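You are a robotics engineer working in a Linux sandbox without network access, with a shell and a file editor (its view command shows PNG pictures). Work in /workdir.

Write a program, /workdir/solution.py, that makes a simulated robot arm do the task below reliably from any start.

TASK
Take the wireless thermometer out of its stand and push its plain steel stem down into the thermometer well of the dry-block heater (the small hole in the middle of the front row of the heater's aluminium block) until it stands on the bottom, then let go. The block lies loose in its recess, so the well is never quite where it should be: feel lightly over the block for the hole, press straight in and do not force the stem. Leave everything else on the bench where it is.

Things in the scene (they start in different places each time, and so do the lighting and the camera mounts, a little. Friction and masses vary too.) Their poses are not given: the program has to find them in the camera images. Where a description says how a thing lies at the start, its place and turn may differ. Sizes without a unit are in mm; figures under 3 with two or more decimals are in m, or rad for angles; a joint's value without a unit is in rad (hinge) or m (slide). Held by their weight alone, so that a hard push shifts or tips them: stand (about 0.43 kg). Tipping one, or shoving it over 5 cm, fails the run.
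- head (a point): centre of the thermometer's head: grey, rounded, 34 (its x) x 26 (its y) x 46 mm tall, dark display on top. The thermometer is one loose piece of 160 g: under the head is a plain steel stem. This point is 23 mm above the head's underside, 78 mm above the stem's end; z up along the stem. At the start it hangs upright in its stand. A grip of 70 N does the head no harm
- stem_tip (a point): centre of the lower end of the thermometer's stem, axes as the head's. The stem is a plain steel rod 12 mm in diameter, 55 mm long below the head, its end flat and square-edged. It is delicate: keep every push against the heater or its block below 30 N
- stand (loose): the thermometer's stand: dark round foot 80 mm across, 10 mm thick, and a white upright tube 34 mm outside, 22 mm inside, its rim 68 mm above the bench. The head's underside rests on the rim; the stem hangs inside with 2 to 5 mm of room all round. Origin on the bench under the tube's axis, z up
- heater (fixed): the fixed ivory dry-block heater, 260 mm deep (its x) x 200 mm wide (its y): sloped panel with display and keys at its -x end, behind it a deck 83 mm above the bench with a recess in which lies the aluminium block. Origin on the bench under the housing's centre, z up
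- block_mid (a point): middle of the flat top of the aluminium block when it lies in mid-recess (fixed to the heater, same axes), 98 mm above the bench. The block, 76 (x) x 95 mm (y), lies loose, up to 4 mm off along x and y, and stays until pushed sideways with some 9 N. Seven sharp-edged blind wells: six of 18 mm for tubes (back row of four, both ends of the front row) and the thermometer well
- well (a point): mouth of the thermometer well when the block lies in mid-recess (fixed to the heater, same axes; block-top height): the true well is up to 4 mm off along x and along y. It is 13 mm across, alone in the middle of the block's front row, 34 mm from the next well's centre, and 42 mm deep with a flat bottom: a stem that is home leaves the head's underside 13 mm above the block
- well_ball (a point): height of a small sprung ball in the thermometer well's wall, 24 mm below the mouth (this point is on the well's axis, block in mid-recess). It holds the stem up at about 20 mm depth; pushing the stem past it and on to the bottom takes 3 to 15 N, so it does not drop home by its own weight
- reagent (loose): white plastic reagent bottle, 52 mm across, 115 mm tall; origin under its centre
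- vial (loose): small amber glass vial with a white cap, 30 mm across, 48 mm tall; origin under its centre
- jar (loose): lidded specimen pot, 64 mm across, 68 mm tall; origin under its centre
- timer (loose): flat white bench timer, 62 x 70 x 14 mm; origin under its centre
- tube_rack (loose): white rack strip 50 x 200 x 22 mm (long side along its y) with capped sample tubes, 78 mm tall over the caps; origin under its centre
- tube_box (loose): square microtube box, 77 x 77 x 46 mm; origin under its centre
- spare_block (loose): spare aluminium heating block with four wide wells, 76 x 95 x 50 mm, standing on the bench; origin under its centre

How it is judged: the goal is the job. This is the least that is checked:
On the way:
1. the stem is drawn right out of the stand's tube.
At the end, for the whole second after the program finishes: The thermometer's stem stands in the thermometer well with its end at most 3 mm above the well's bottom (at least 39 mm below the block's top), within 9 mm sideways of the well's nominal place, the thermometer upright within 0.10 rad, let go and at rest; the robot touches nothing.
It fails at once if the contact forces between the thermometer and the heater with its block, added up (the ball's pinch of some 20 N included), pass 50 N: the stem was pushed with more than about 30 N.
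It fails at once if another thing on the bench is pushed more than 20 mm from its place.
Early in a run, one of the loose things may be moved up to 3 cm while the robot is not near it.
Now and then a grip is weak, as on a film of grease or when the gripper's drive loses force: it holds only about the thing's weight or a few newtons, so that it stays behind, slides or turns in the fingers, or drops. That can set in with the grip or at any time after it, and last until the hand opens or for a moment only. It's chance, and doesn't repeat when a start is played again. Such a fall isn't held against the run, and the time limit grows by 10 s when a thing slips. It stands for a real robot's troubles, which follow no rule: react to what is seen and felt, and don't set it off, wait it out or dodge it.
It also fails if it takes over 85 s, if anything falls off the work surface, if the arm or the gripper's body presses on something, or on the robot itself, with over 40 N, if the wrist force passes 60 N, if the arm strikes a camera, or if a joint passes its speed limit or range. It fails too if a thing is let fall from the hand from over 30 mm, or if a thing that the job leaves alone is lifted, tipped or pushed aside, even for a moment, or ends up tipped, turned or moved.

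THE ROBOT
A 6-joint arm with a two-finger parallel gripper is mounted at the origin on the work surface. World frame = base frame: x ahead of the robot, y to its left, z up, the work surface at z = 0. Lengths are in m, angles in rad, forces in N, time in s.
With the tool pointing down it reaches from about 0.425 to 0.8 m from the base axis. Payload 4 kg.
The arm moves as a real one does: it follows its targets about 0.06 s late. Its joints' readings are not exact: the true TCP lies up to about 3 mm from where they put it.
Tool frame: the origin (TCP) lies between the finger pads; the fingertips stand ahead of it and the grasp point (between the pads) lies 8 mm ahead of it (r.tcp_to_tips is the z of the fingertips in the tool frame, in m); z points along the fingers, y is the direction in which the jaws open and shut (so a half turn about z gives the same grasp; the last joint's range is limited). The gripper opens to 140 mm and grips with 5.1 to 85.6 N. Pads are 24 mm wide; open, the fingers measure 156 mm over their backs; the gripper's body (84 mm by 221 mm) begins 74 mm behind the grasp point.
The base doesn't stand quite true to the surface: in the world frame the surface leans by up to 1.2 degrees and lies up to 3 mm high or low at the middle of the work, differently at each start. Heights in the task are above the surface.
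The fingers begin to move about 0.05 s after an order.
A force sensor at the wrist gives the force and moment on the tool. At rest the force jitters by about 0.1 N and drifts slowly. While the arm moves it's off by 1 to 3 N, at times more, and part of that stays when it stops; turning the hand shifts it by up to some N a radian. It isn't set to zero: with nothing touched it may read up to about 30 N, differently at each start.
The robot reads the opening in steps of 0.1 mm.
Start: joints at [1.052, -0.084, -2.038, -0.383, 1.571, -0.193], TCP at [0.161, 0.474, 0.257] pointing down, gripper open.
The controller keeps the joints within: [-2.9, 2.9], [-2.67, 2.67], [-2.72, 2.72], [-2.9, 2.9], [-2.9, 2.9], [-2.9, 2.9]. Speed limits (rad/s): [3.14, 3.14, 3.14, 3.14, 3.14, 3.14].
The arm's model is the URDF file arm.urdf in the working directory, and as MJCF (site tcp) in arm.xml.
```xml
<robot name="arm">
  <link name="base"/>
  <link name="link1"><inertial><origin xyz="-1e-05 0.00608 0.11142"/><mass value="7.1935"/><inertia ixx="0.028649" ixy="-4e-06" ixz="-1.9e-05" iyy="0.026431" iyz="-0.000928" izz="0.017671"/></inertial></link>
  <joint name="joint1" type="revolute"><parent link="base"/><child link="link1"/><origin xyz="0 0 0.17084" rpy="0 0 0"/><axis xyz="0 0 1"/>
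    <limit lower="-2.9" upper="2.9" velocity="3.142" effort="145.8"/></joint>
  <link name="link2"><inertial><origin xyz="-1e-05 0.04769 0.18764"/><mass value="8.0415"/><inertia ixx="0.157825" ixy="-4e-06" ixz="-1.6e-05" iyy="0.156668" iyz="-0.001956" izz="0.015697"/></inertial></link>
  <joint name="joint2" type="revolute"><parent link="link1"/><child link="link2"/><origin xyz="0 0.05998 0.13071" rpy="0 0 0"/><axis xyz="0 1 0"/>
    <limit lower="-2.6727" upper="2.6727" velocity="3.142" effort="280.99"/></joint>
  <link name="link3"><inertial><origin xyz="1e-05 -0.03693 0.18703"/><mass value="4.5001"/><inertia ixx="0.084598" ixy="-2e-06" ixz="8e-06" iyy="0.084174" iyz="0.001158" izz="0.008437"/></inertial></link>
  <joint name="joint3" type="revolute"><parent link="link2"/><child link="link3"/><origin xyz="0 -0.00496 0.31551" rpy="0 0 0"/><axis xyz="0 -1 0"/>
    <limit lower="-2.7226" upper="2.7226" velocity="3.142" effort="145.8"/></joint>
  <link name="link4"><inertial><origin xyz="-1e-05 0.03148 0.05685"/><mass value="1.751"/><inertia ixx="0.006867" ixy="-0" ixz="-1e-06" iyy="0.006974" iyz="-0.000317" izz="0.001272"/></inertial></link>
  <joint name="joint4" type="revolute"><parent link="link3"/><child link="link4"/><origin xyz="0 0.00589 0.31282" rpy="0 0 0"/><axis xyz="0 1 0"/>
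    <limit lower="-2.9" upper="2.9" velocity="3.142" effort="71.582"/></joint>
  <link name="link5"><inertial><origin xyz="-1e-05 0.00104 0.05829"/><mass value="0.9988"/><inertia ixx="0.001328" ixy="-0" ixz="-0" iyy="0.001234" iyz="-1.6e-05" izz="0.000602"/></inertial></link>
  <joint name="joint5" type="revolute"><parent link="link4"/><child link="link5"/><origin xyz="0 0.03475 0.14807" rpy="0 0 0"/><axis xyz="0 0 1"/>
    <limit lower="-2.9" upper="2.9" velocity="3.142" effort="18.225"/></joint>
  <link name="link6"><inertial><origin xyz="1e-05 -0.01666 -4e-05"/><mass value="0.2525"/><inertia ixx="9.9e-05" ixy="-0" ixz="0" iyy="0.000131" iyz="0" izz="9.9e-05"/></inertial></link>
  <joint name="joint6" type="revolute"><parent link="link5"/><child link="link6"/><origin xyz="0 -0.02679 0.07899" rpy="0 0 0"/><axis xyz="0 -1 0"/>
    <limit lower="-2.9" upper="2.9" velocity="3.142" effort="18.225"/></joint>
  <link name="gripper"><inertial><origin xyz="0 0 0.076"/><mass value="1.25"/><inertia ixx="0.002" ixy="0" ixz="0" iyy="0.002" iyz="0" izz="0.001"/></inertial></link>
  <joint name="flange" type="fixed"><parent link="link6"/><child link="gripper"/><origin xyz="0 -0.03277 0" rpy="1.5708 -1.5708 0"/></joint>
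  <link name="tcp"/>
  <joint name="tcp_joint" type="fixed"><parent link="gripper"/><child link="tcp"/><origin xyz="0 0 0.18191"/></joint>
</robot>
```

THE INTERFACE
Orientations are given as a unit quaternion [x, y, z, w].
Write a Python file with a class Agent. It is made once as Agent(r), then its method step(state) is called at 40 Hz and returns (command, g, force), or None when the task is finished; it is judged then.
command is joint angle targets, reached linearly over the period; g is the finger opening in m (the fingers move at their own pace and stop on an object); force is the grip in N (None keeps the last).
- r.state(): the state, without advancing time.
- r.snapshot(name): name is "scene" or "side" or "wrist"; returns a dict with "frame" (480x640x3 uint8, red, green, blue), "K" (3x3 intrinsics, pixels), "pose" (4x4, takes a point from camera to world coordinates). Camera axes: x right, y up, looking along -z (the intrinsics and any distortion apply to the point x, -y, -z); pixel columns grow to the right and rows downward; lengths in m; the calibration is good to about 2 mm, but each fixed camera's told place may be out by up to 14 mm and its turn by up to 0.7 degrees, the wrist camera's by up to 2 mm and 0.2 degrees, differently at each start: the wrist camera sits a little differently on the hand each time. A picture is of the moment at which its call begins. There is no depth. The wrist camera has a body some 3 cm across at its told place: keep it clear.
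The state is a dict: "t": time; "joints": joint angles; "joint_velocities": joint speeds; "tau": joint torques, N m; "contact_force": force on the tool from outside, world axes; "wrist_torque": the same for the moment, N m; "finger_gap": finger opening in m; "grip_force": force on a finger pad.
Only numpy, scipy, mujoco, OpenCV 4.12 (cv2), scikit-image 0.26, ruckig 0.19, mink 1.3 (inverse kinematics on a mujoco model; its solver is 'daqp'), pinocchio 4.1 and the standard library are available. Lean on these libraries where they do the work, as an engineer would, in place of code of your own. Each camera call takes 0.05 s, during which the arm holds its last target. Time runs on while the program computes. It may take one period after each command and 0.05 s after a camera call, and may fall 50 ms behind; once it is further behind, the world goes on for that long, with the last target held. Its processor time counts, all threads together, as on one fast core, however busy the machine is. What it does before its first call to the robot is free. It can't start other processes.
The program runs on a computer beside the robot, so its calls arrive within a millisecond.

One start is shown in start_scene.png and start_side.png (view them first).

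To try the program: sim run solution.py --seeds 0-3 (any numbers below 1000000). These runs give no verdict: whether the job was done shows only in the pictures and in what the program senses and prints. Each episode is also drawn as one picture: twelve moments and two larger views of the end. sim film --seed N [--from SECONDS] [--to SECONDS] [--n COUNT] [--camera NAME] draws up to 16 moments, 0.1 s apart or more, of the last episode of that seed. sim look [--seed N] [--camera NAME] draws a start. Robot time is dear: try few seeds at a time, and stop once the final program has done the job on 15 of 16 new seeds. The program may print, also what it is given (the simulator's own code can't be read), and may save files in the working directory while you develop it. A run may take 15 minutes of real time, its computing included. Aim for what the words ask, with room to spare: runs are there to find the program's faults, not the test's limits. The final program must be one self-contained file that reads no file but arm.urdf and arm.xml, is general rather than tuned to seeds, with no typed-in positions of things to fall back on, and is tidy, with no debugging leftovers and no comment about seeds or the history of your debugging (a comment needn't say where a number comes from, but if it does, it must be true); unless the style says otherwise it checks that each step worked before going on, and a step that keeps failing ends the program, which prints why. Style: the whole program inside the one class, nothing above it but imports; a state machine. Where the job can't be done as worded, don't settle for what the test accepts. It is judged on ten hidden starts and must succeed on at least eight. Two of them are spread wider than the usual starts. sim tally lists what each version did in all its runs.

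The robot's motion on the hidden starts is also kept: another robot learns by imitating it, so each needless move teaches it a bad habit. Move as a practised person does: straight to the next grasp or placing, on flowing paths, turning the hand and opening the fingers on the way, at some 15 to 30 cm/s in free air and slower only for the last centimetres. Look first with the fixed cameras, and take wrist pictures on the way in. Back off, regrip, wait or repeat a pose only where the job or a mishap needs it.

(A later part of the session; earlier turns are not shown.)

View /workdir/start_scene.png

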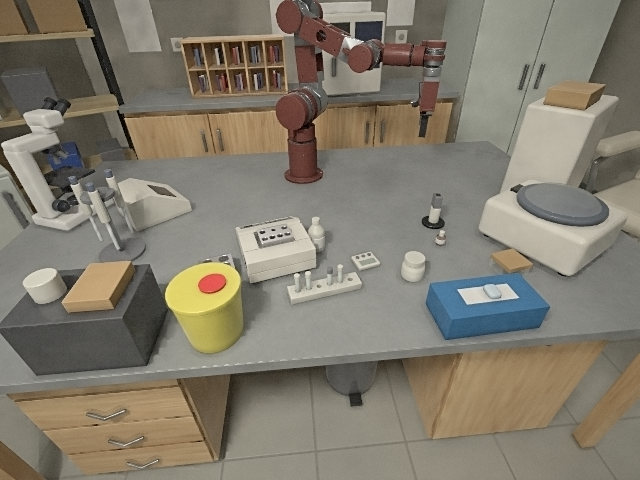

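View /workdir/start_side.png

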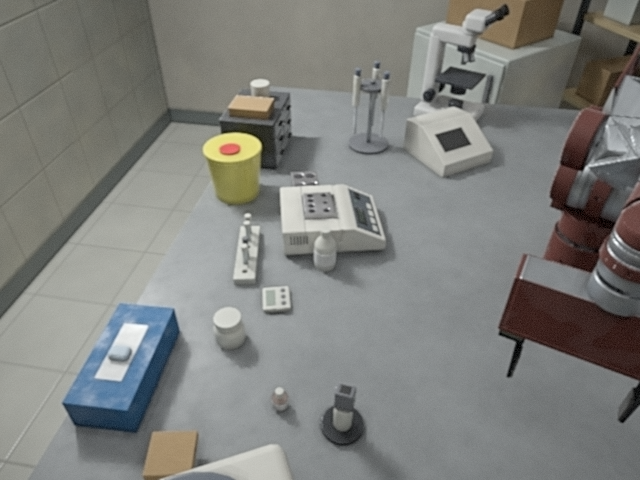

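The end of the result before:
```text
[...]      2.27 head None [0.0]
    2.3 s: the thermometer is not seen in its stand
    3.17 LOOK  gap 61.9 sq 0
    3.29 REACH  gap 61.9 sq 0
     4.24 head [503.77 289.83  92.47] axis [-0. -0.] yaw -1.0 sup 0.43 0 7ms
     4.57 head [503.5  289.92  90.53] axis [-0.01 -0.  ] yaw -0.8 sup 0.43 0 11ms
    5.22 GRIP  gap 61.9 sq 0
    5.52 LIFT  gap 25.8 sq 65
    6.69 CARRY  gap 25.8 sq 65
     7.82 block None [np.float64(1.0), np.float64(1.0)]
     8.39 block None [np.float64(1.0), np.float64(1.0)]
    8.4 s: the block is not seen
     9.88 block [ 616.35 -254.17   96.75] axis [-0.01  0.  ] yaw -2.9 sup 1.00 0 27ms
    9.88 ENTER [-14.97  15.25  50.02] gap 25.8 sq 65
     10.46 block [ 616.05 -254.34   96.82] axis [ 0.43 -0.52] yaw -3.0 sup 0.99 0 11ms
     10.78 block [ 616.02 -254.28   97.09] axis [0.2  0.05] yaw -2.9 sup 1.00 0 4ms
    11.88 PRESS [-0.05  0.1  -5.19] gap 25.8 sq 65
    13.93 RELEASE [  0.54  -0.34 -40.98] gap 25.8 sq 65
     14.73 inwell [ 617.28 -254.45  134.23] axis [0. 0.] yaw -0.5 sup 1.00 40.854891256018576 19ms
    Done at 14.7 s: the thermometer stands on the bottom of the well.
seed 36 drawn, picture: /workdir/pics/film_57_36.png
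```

```bash
cd /workdir && md5sum solution.py && sim run solution.py --seeds 100-103
```

```text
5af7d99b6f85a99db0337fa23421b322  solution.py
seed 100: ran (13.87 s, 0.1 s of it while the program computed)
  peaks (forces smoothed over 0.04 s; joint_speed as a share of its limit): {'wrist_N': 10.36, 'joint_speed': 0.21}
  printed:
    Done at 12.5 s: the thermometer stands on the bottom of the well.
seed 101: ran (12.51 s, 0.11 s of it while the program computed)
  peaks (forces smoothed over 0.04 s; joint_speed as a share of its limit): {'wrist_N': 9.07, 'joint_speed': 0.32}
  printed:
    Done at 11.2 s: the thermometer stands on the bottom of the well.
seed 102: ran (12.42 s, 0.1 s of it while the program computed)
  peaks (forces smoothed over 0.04 s; joint_speed as a share of its limit): {'wrist_N': 10.31, 'joint_speed': 0.26}
  printed:
    Done at 11.1 s: the thermometer stands on the bottom of the well.
seed 103: ran (12.23 s, 0.11 s of it while the program computed)
  peaks (forces smoothed over 0.04 s; joint_speed as a share of its limit): {'wrist_N': 10.64, 'joint_speed': 0.27}
  printed:
    Done at 10.9 s: the thermometer stands on the bottom of the well.
seed 100 drawn, picture: /workdir/pics/film_61_100.png
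seed 101 drawn, picture: /workdir/pics/film_61_101.png
seed 102 drawn, picture: /workdir/pics/film_61_102.png
seed 103 drawn, picture: /workdir/pics/film_61_103.png
4 run
```

View /workdir/pics/film_61_100.png

```bash
cd /workdir && sim run solution.py --seeds 104-109
```

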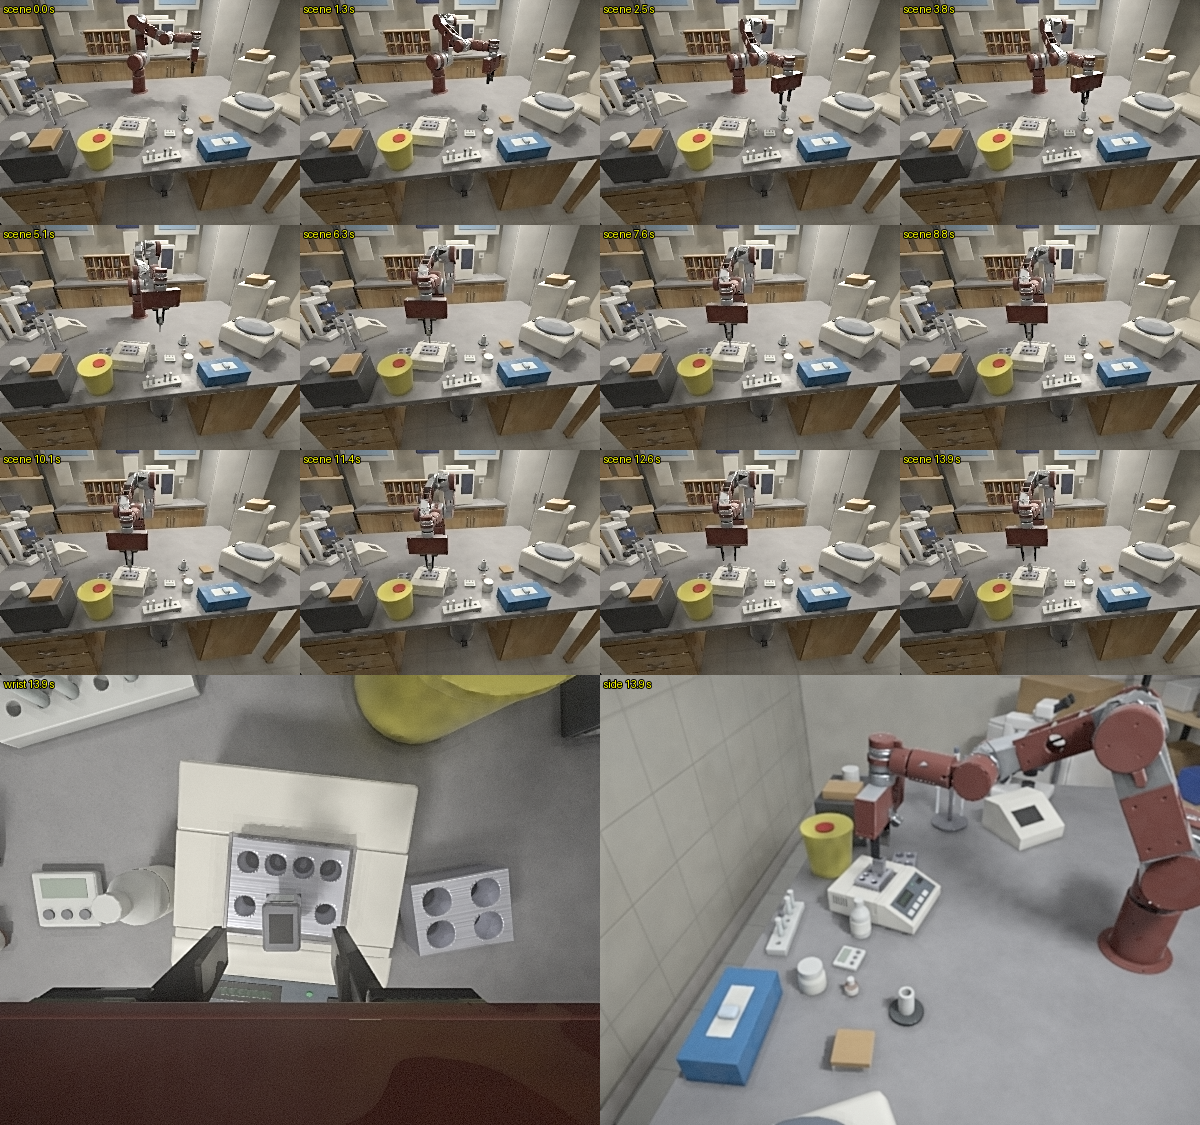

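```text
seed 104: ran (11.63 s, 0.06 s of it while the program computed)
  peaks (forces smoothed over 0.04 s; joint_speed as a share of its limit): {'wrist_N': 10.02, 'joint_speed': 0.25}
  printed:
    Done at 10.3 s: the thermometer stands on the bottom of the well.
seed 105: ran (11.4 s)
  peaks (forces smoothed over 0.04 s; joint_speed as a share of its limit): {'wrist_N': 11.49, 'joint_speed': 0.28}
  printed:
    Done at 10.1 s: the thermometer stands on the bottom of the well.
seed 106: ran (12.06 s, 0.06 s of it while the program computed)
  peaks (forces smoothed over 0.04 s; joint_speed as a share of its limit): {'wrist_N': 10.49, 'joint_speed': 0.28}
  printed:
    Done at 10.7 s: the thermometer stands on the bottom of the well.
seed 107: ran (15.2 s, 0.05 s of it while the program computed)
  peaks (forces smoothed over 0.04 s; joint_speed as a share of its limit): {'wrist_N': 13.69, 'joint_speed': 0.25}
  printed:
    10.8 s: the stem stopped short of the bottom
    Done at 13.8 s: the thermometer stands on the bottom of the well.
seed 108: ran (14.35 s)
  peaks (forces smoothed over 0.04 s; joint_speed as a share of its limit): {'wrist_N': 10.23, 'joint_speed': 0.25}
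  printed:
    Done at 13.0 s: the thermometer stands on the bottom of the well.
seed 109: ran (11.85 s)
  peaks (forces smoothed over 0.04 s; joint_speed as a share of its limit): {'wrist_N': 11.2, 'joint_speed': 0.26}
  printed:
    Done at 10.5 s: the thermometer stands on the bottom of the well.
seed 104 drawn, picture: /workdir/pics/film_67_104.png
seed 105 drawn, picture: /workdir/pics/film_67_105.png
seed 106 drawn, picture: /workdir/pics/film_67_106.png
seed 107 drawn, picture: /workdir/pics/film_67_107.png
seed 108 drawn, picture: /workdir/pics/film_67_108.png
seed 109 drawn, picture: /workdir/pics/film_67_109.png
6 run
```

```bash
cd /workdir && sim run solution.py --seeds 110-115; python - <<'E'
import cv2,glob,numpy as np
T=[]
for s in range(100,116):
    im=cv2.imread(sorted(glob.glob(f'/workdir/pics/film_*_{s}.png'))[-1])
    w=cv2.resize(im[790:1010,170:410],(240,220)); sd=cv2.resize(im[760:1090,720:1050],(220,220),interpolation=cv2.INTER_AREA)
    t=np.hstack([w,sd]); cv2.putText(t,str(s),(4,18),0,.6,(0,0,255),2); T.append(t)
cv2.imwrite('/workdir/pics/m.png',np.vstack([np.hstack(T[i:i+4]) for i in range(0,16,4)]))
E
sim tally | tail -6; md5sum solution.py
```

View /workdir/pics/m.png

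```text
seed 110: ran (12.24 s, 0.07 s of it while the program computed)
  peaks (forces smoothed over 0.04 s; joint_speed as a share of its limit): {'wrist_N': 12.96, 'joint_speed': 0.26}
  printed:
    Done at 10.9 s: the thermometer stands on the bottom of the well.
seed 111: ran (12.17 s, 0.05 s of it while the program computed)
  peaks (forces smoothed over 0.04 s; joint_speed as a share of its limit): {'wrist_N': 11.51, 'joint_speed': 0.22}
  printed:
    Done at 10.8 s: the thermometer stands on the bottom of the well.
seed 112: ran (13.55 s, 0.05 s of it while the program computed)
  peaks (forces smoothed over 0.04 s; joint_speed as a share of its limit): {'wrist_N': 15.07, 'joint_speed': 0.25}
  printed:
    9.3 s: the stem stopped short of the bottom
    Done at 12.2 s: the thermometer stands on the bottom of the well.
seed 113: ran (12.12 s, 0.07 s of it while the program computed)
  peaks (forces smoothed over 0.04 s; joint_speed as a share of its limit): {'wrist_N': 10.93, 'joint_speed': 0.24}
  printed:
    Done at 10.8 s: the thermometer stands on the bottom of the well.
seed 114: ran (15.1 s)
  peaks (forces smoothed over 0.04 s; joint_speed as a share of its limit): {'wrist_N': 14.44, 'joint_speed': 0.31}
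  printed:
    10.9 s: the stem stopped short of the bottom
    Done at 13.8 s: the thermometer stands on the bottom of the well.
seed 115: ran (11.97 s)
  peaks (forces smoothed over 0.04 s; joint_speed as a share of its limit): {'wrist_N': 8.8, 'joint_speed': 0.27}
  printed:
    Done at 10.6 s: the thermometer stands on the bottom of the well.
seed 110 drawn, picture: /workdir/pics/film_73_110.png
seed 111 drawn, picture: /workdir/pics/film_73_111.png
seed 112 drawn, picture: /workdir/pics/film_73_112.png
seed 113 drawn, picture: /workdir/pics/film_73_113.png
seed 114 drawn, picture: /workdir/pics/film_73_114.png
seed 115 drawn, picture: /workdir/pics/film_73_115.png
6 run
version 14, dev/logged.py: 5 runs, on seeds 27-31; peak wrist force 18 N, highest fall 94 mm, largest shift of a thing to be left alone 0 mm
version 15, dev/logged.py: 2 runs, on seeds 30,32; peak wrist force 25 N, highest fall 10 mm, largest shift of a thing to be left alone 0 mm
version 16, dev/logged.py: 1 runs, on seeds 32; peak wrist force 16 N, highest fall 10 mm, largest shift of a thing to be left alone 0 mm
version 17, dev/logged.py: 2 runs, on seeds 33-34; peak wrist force 10 N, highest fall 73 mm, largest shift of a thing to be left alone 0 mm
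version 18, dev/logged.py: 2 runs, on seeds 35-36; peak wrist force 11 N, highest fall 0 mm, largest shift of a thing to be left alone 0 mm
version 19, solution.py as it stands: 16 runs, on seeds 100-115; peak wrist force 15 N, highest fall 0 mm, largest shift of a thing to be left alone 0 mm
5af7d99b6f85a99db0337fa23421b322  solution.py
```

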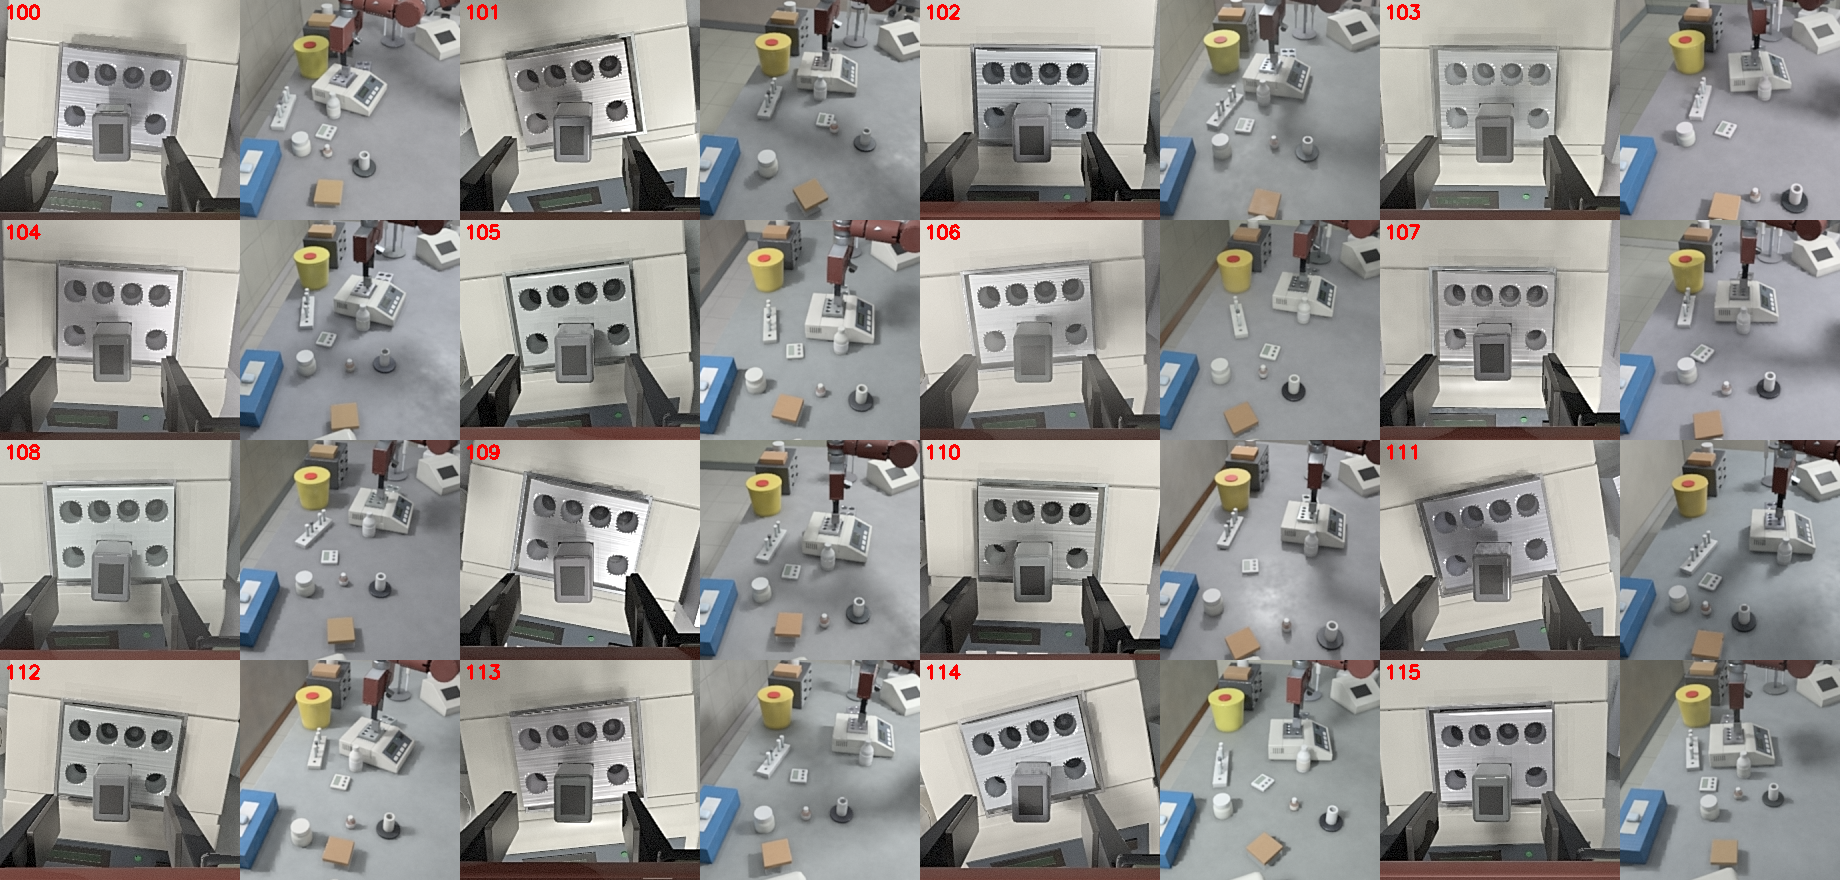

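```bash
cd /workdir && sim film --seed 107 --from 8.9 --to 11.1 --n 8 --camera wrist; sim film --seed 112 --from 7.6 --to 9.5 --n 8 --camera wrist; sim film --seed 114 --from 9.0 --to 11.1 --n 8 --camera wrist; python - <<'E'
import cv2,glob,numpy as np
ims=[cv2.imread(sorted(glob.glob(f'/workdir/pics/part_*_{s}.png'))[-1]) for s in (107,112,114)]
print([i.shape for i in ims]); cv2.imwrite('/workdir/pics/m.png',np.vstack(ims))
E
```

View /workdir/pics/m.png

```text
picture: /workdir/pics/part_4_107.png
picture: /workdir/pics/part_5_112.png
picture: /workdir/pics/part_6_114.png
[(900, 1200, 3), (900, 1200, 3), (900, 1200, 3)]
```

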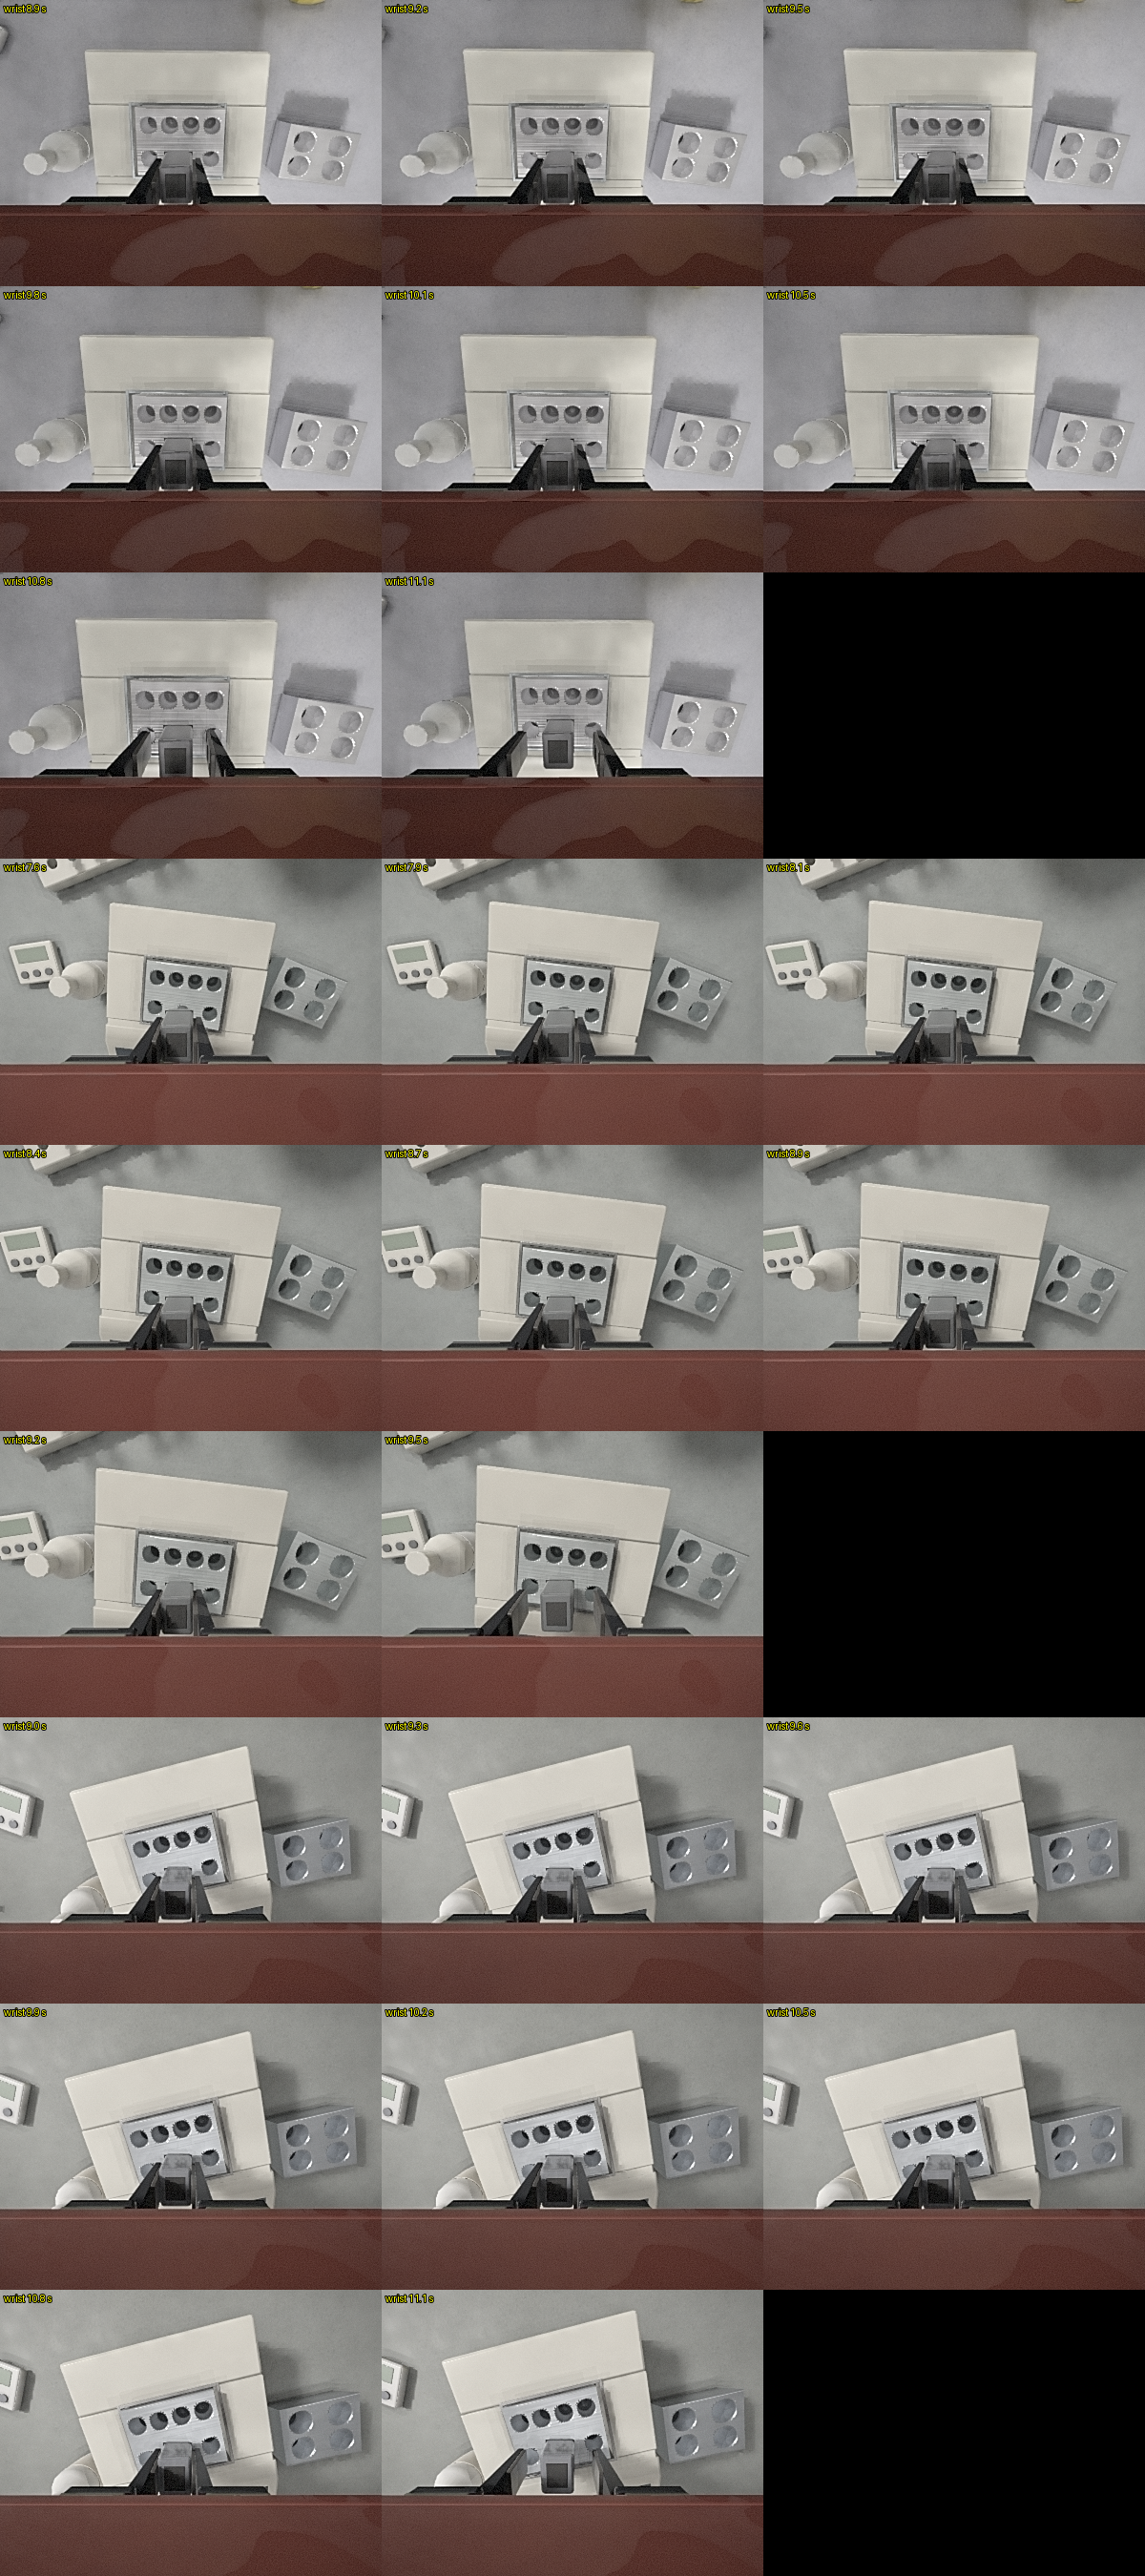

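```bash
cd /workdir && python - <<'E'
import cv2,glob,numpy as np
R=[]
for s in (107,112,114):
    im=cv2.imread(sorted(glob.glob(f'/workdir/pics/part_*_{s}.png'))[-1]); T=[]
    for k in range(7):
        f=im[k//3*300:k//3*300+300,k%3*400:k%3*400+400]
        c=cv2.resize(f[140:225,155:215],None,fx=4.4,fy=4.4,interpolation=cv2.INTER_CUBIC); c=(255*(c/255.)**.65).astype(np.uint8)
        T.append(c)
    r=np.hstack(T)
    for y in (150,200,250,300): r[y,::6]=(0,0,255)
    R.append(r)
cv2.imwrite('/workdir/pics/m.png',np.vstack(R))
E
```

View /workdir/pics/m.png

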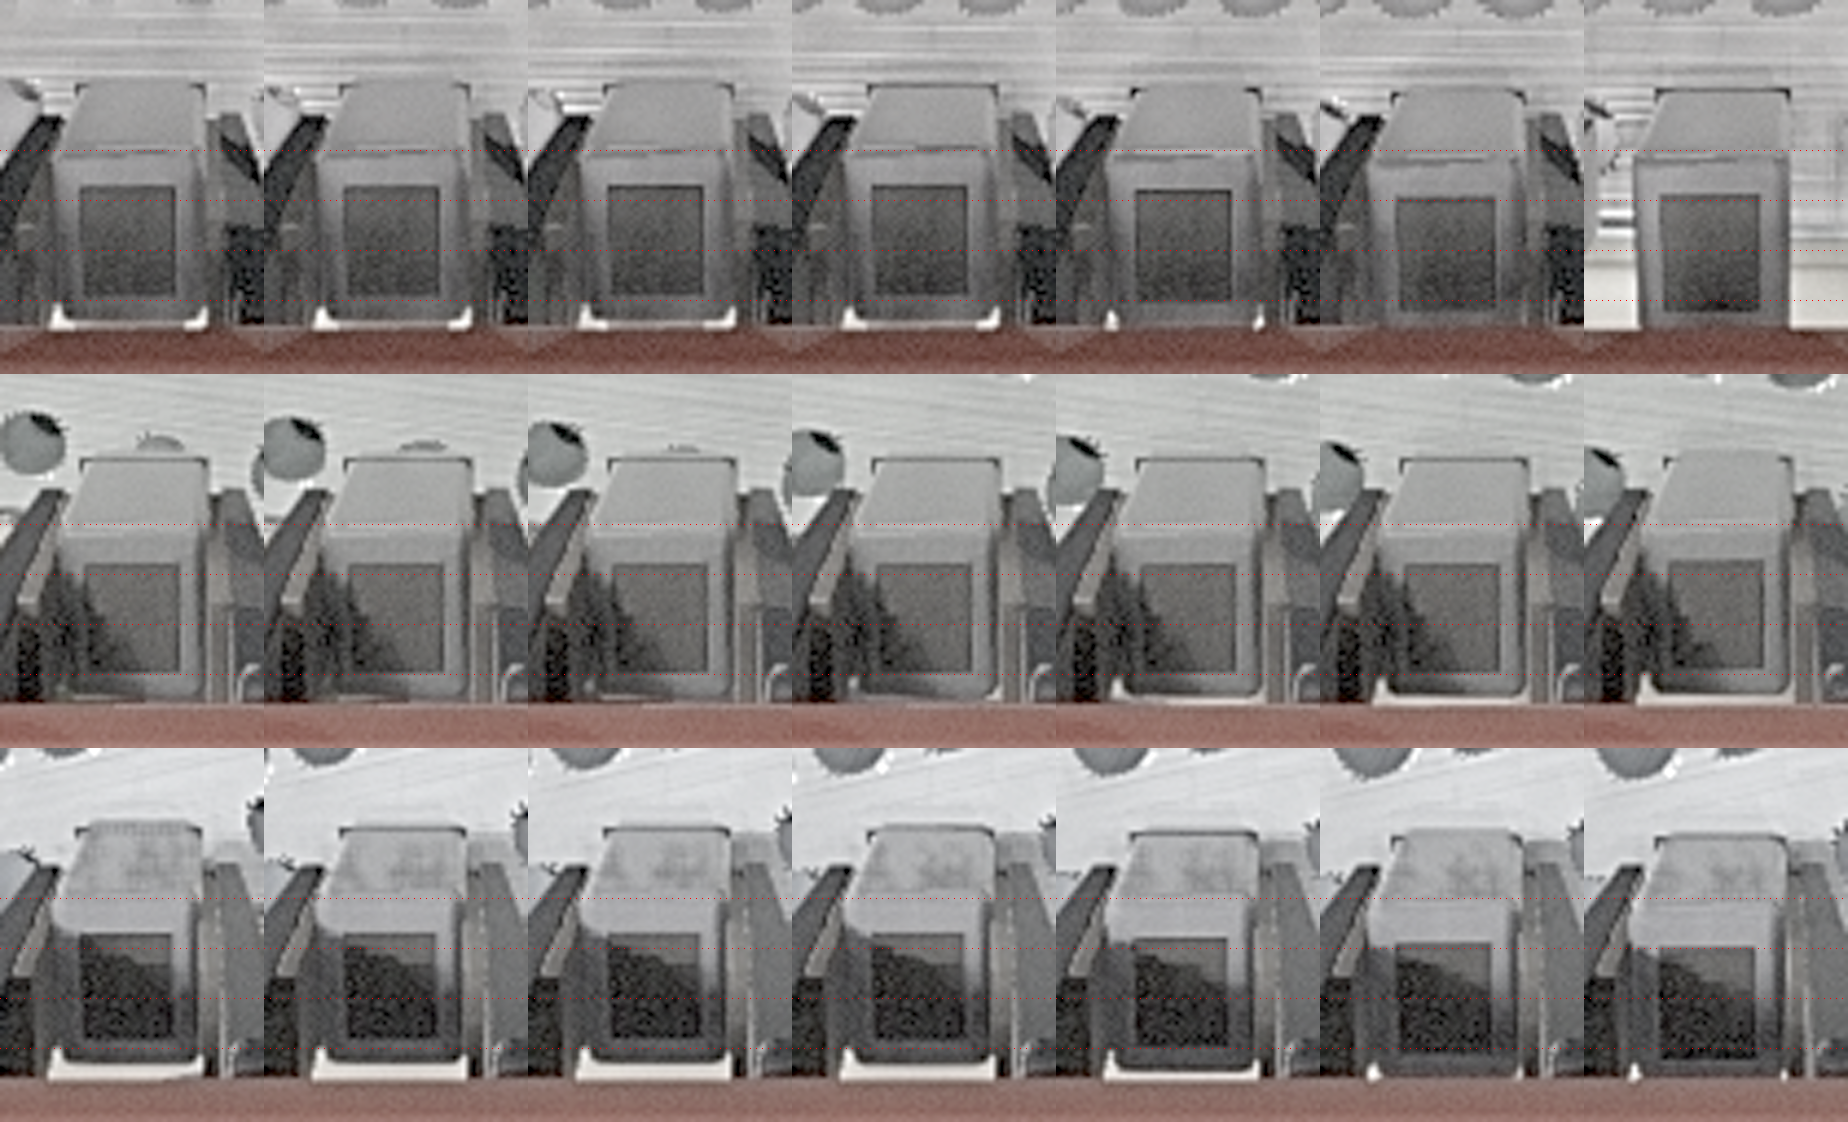

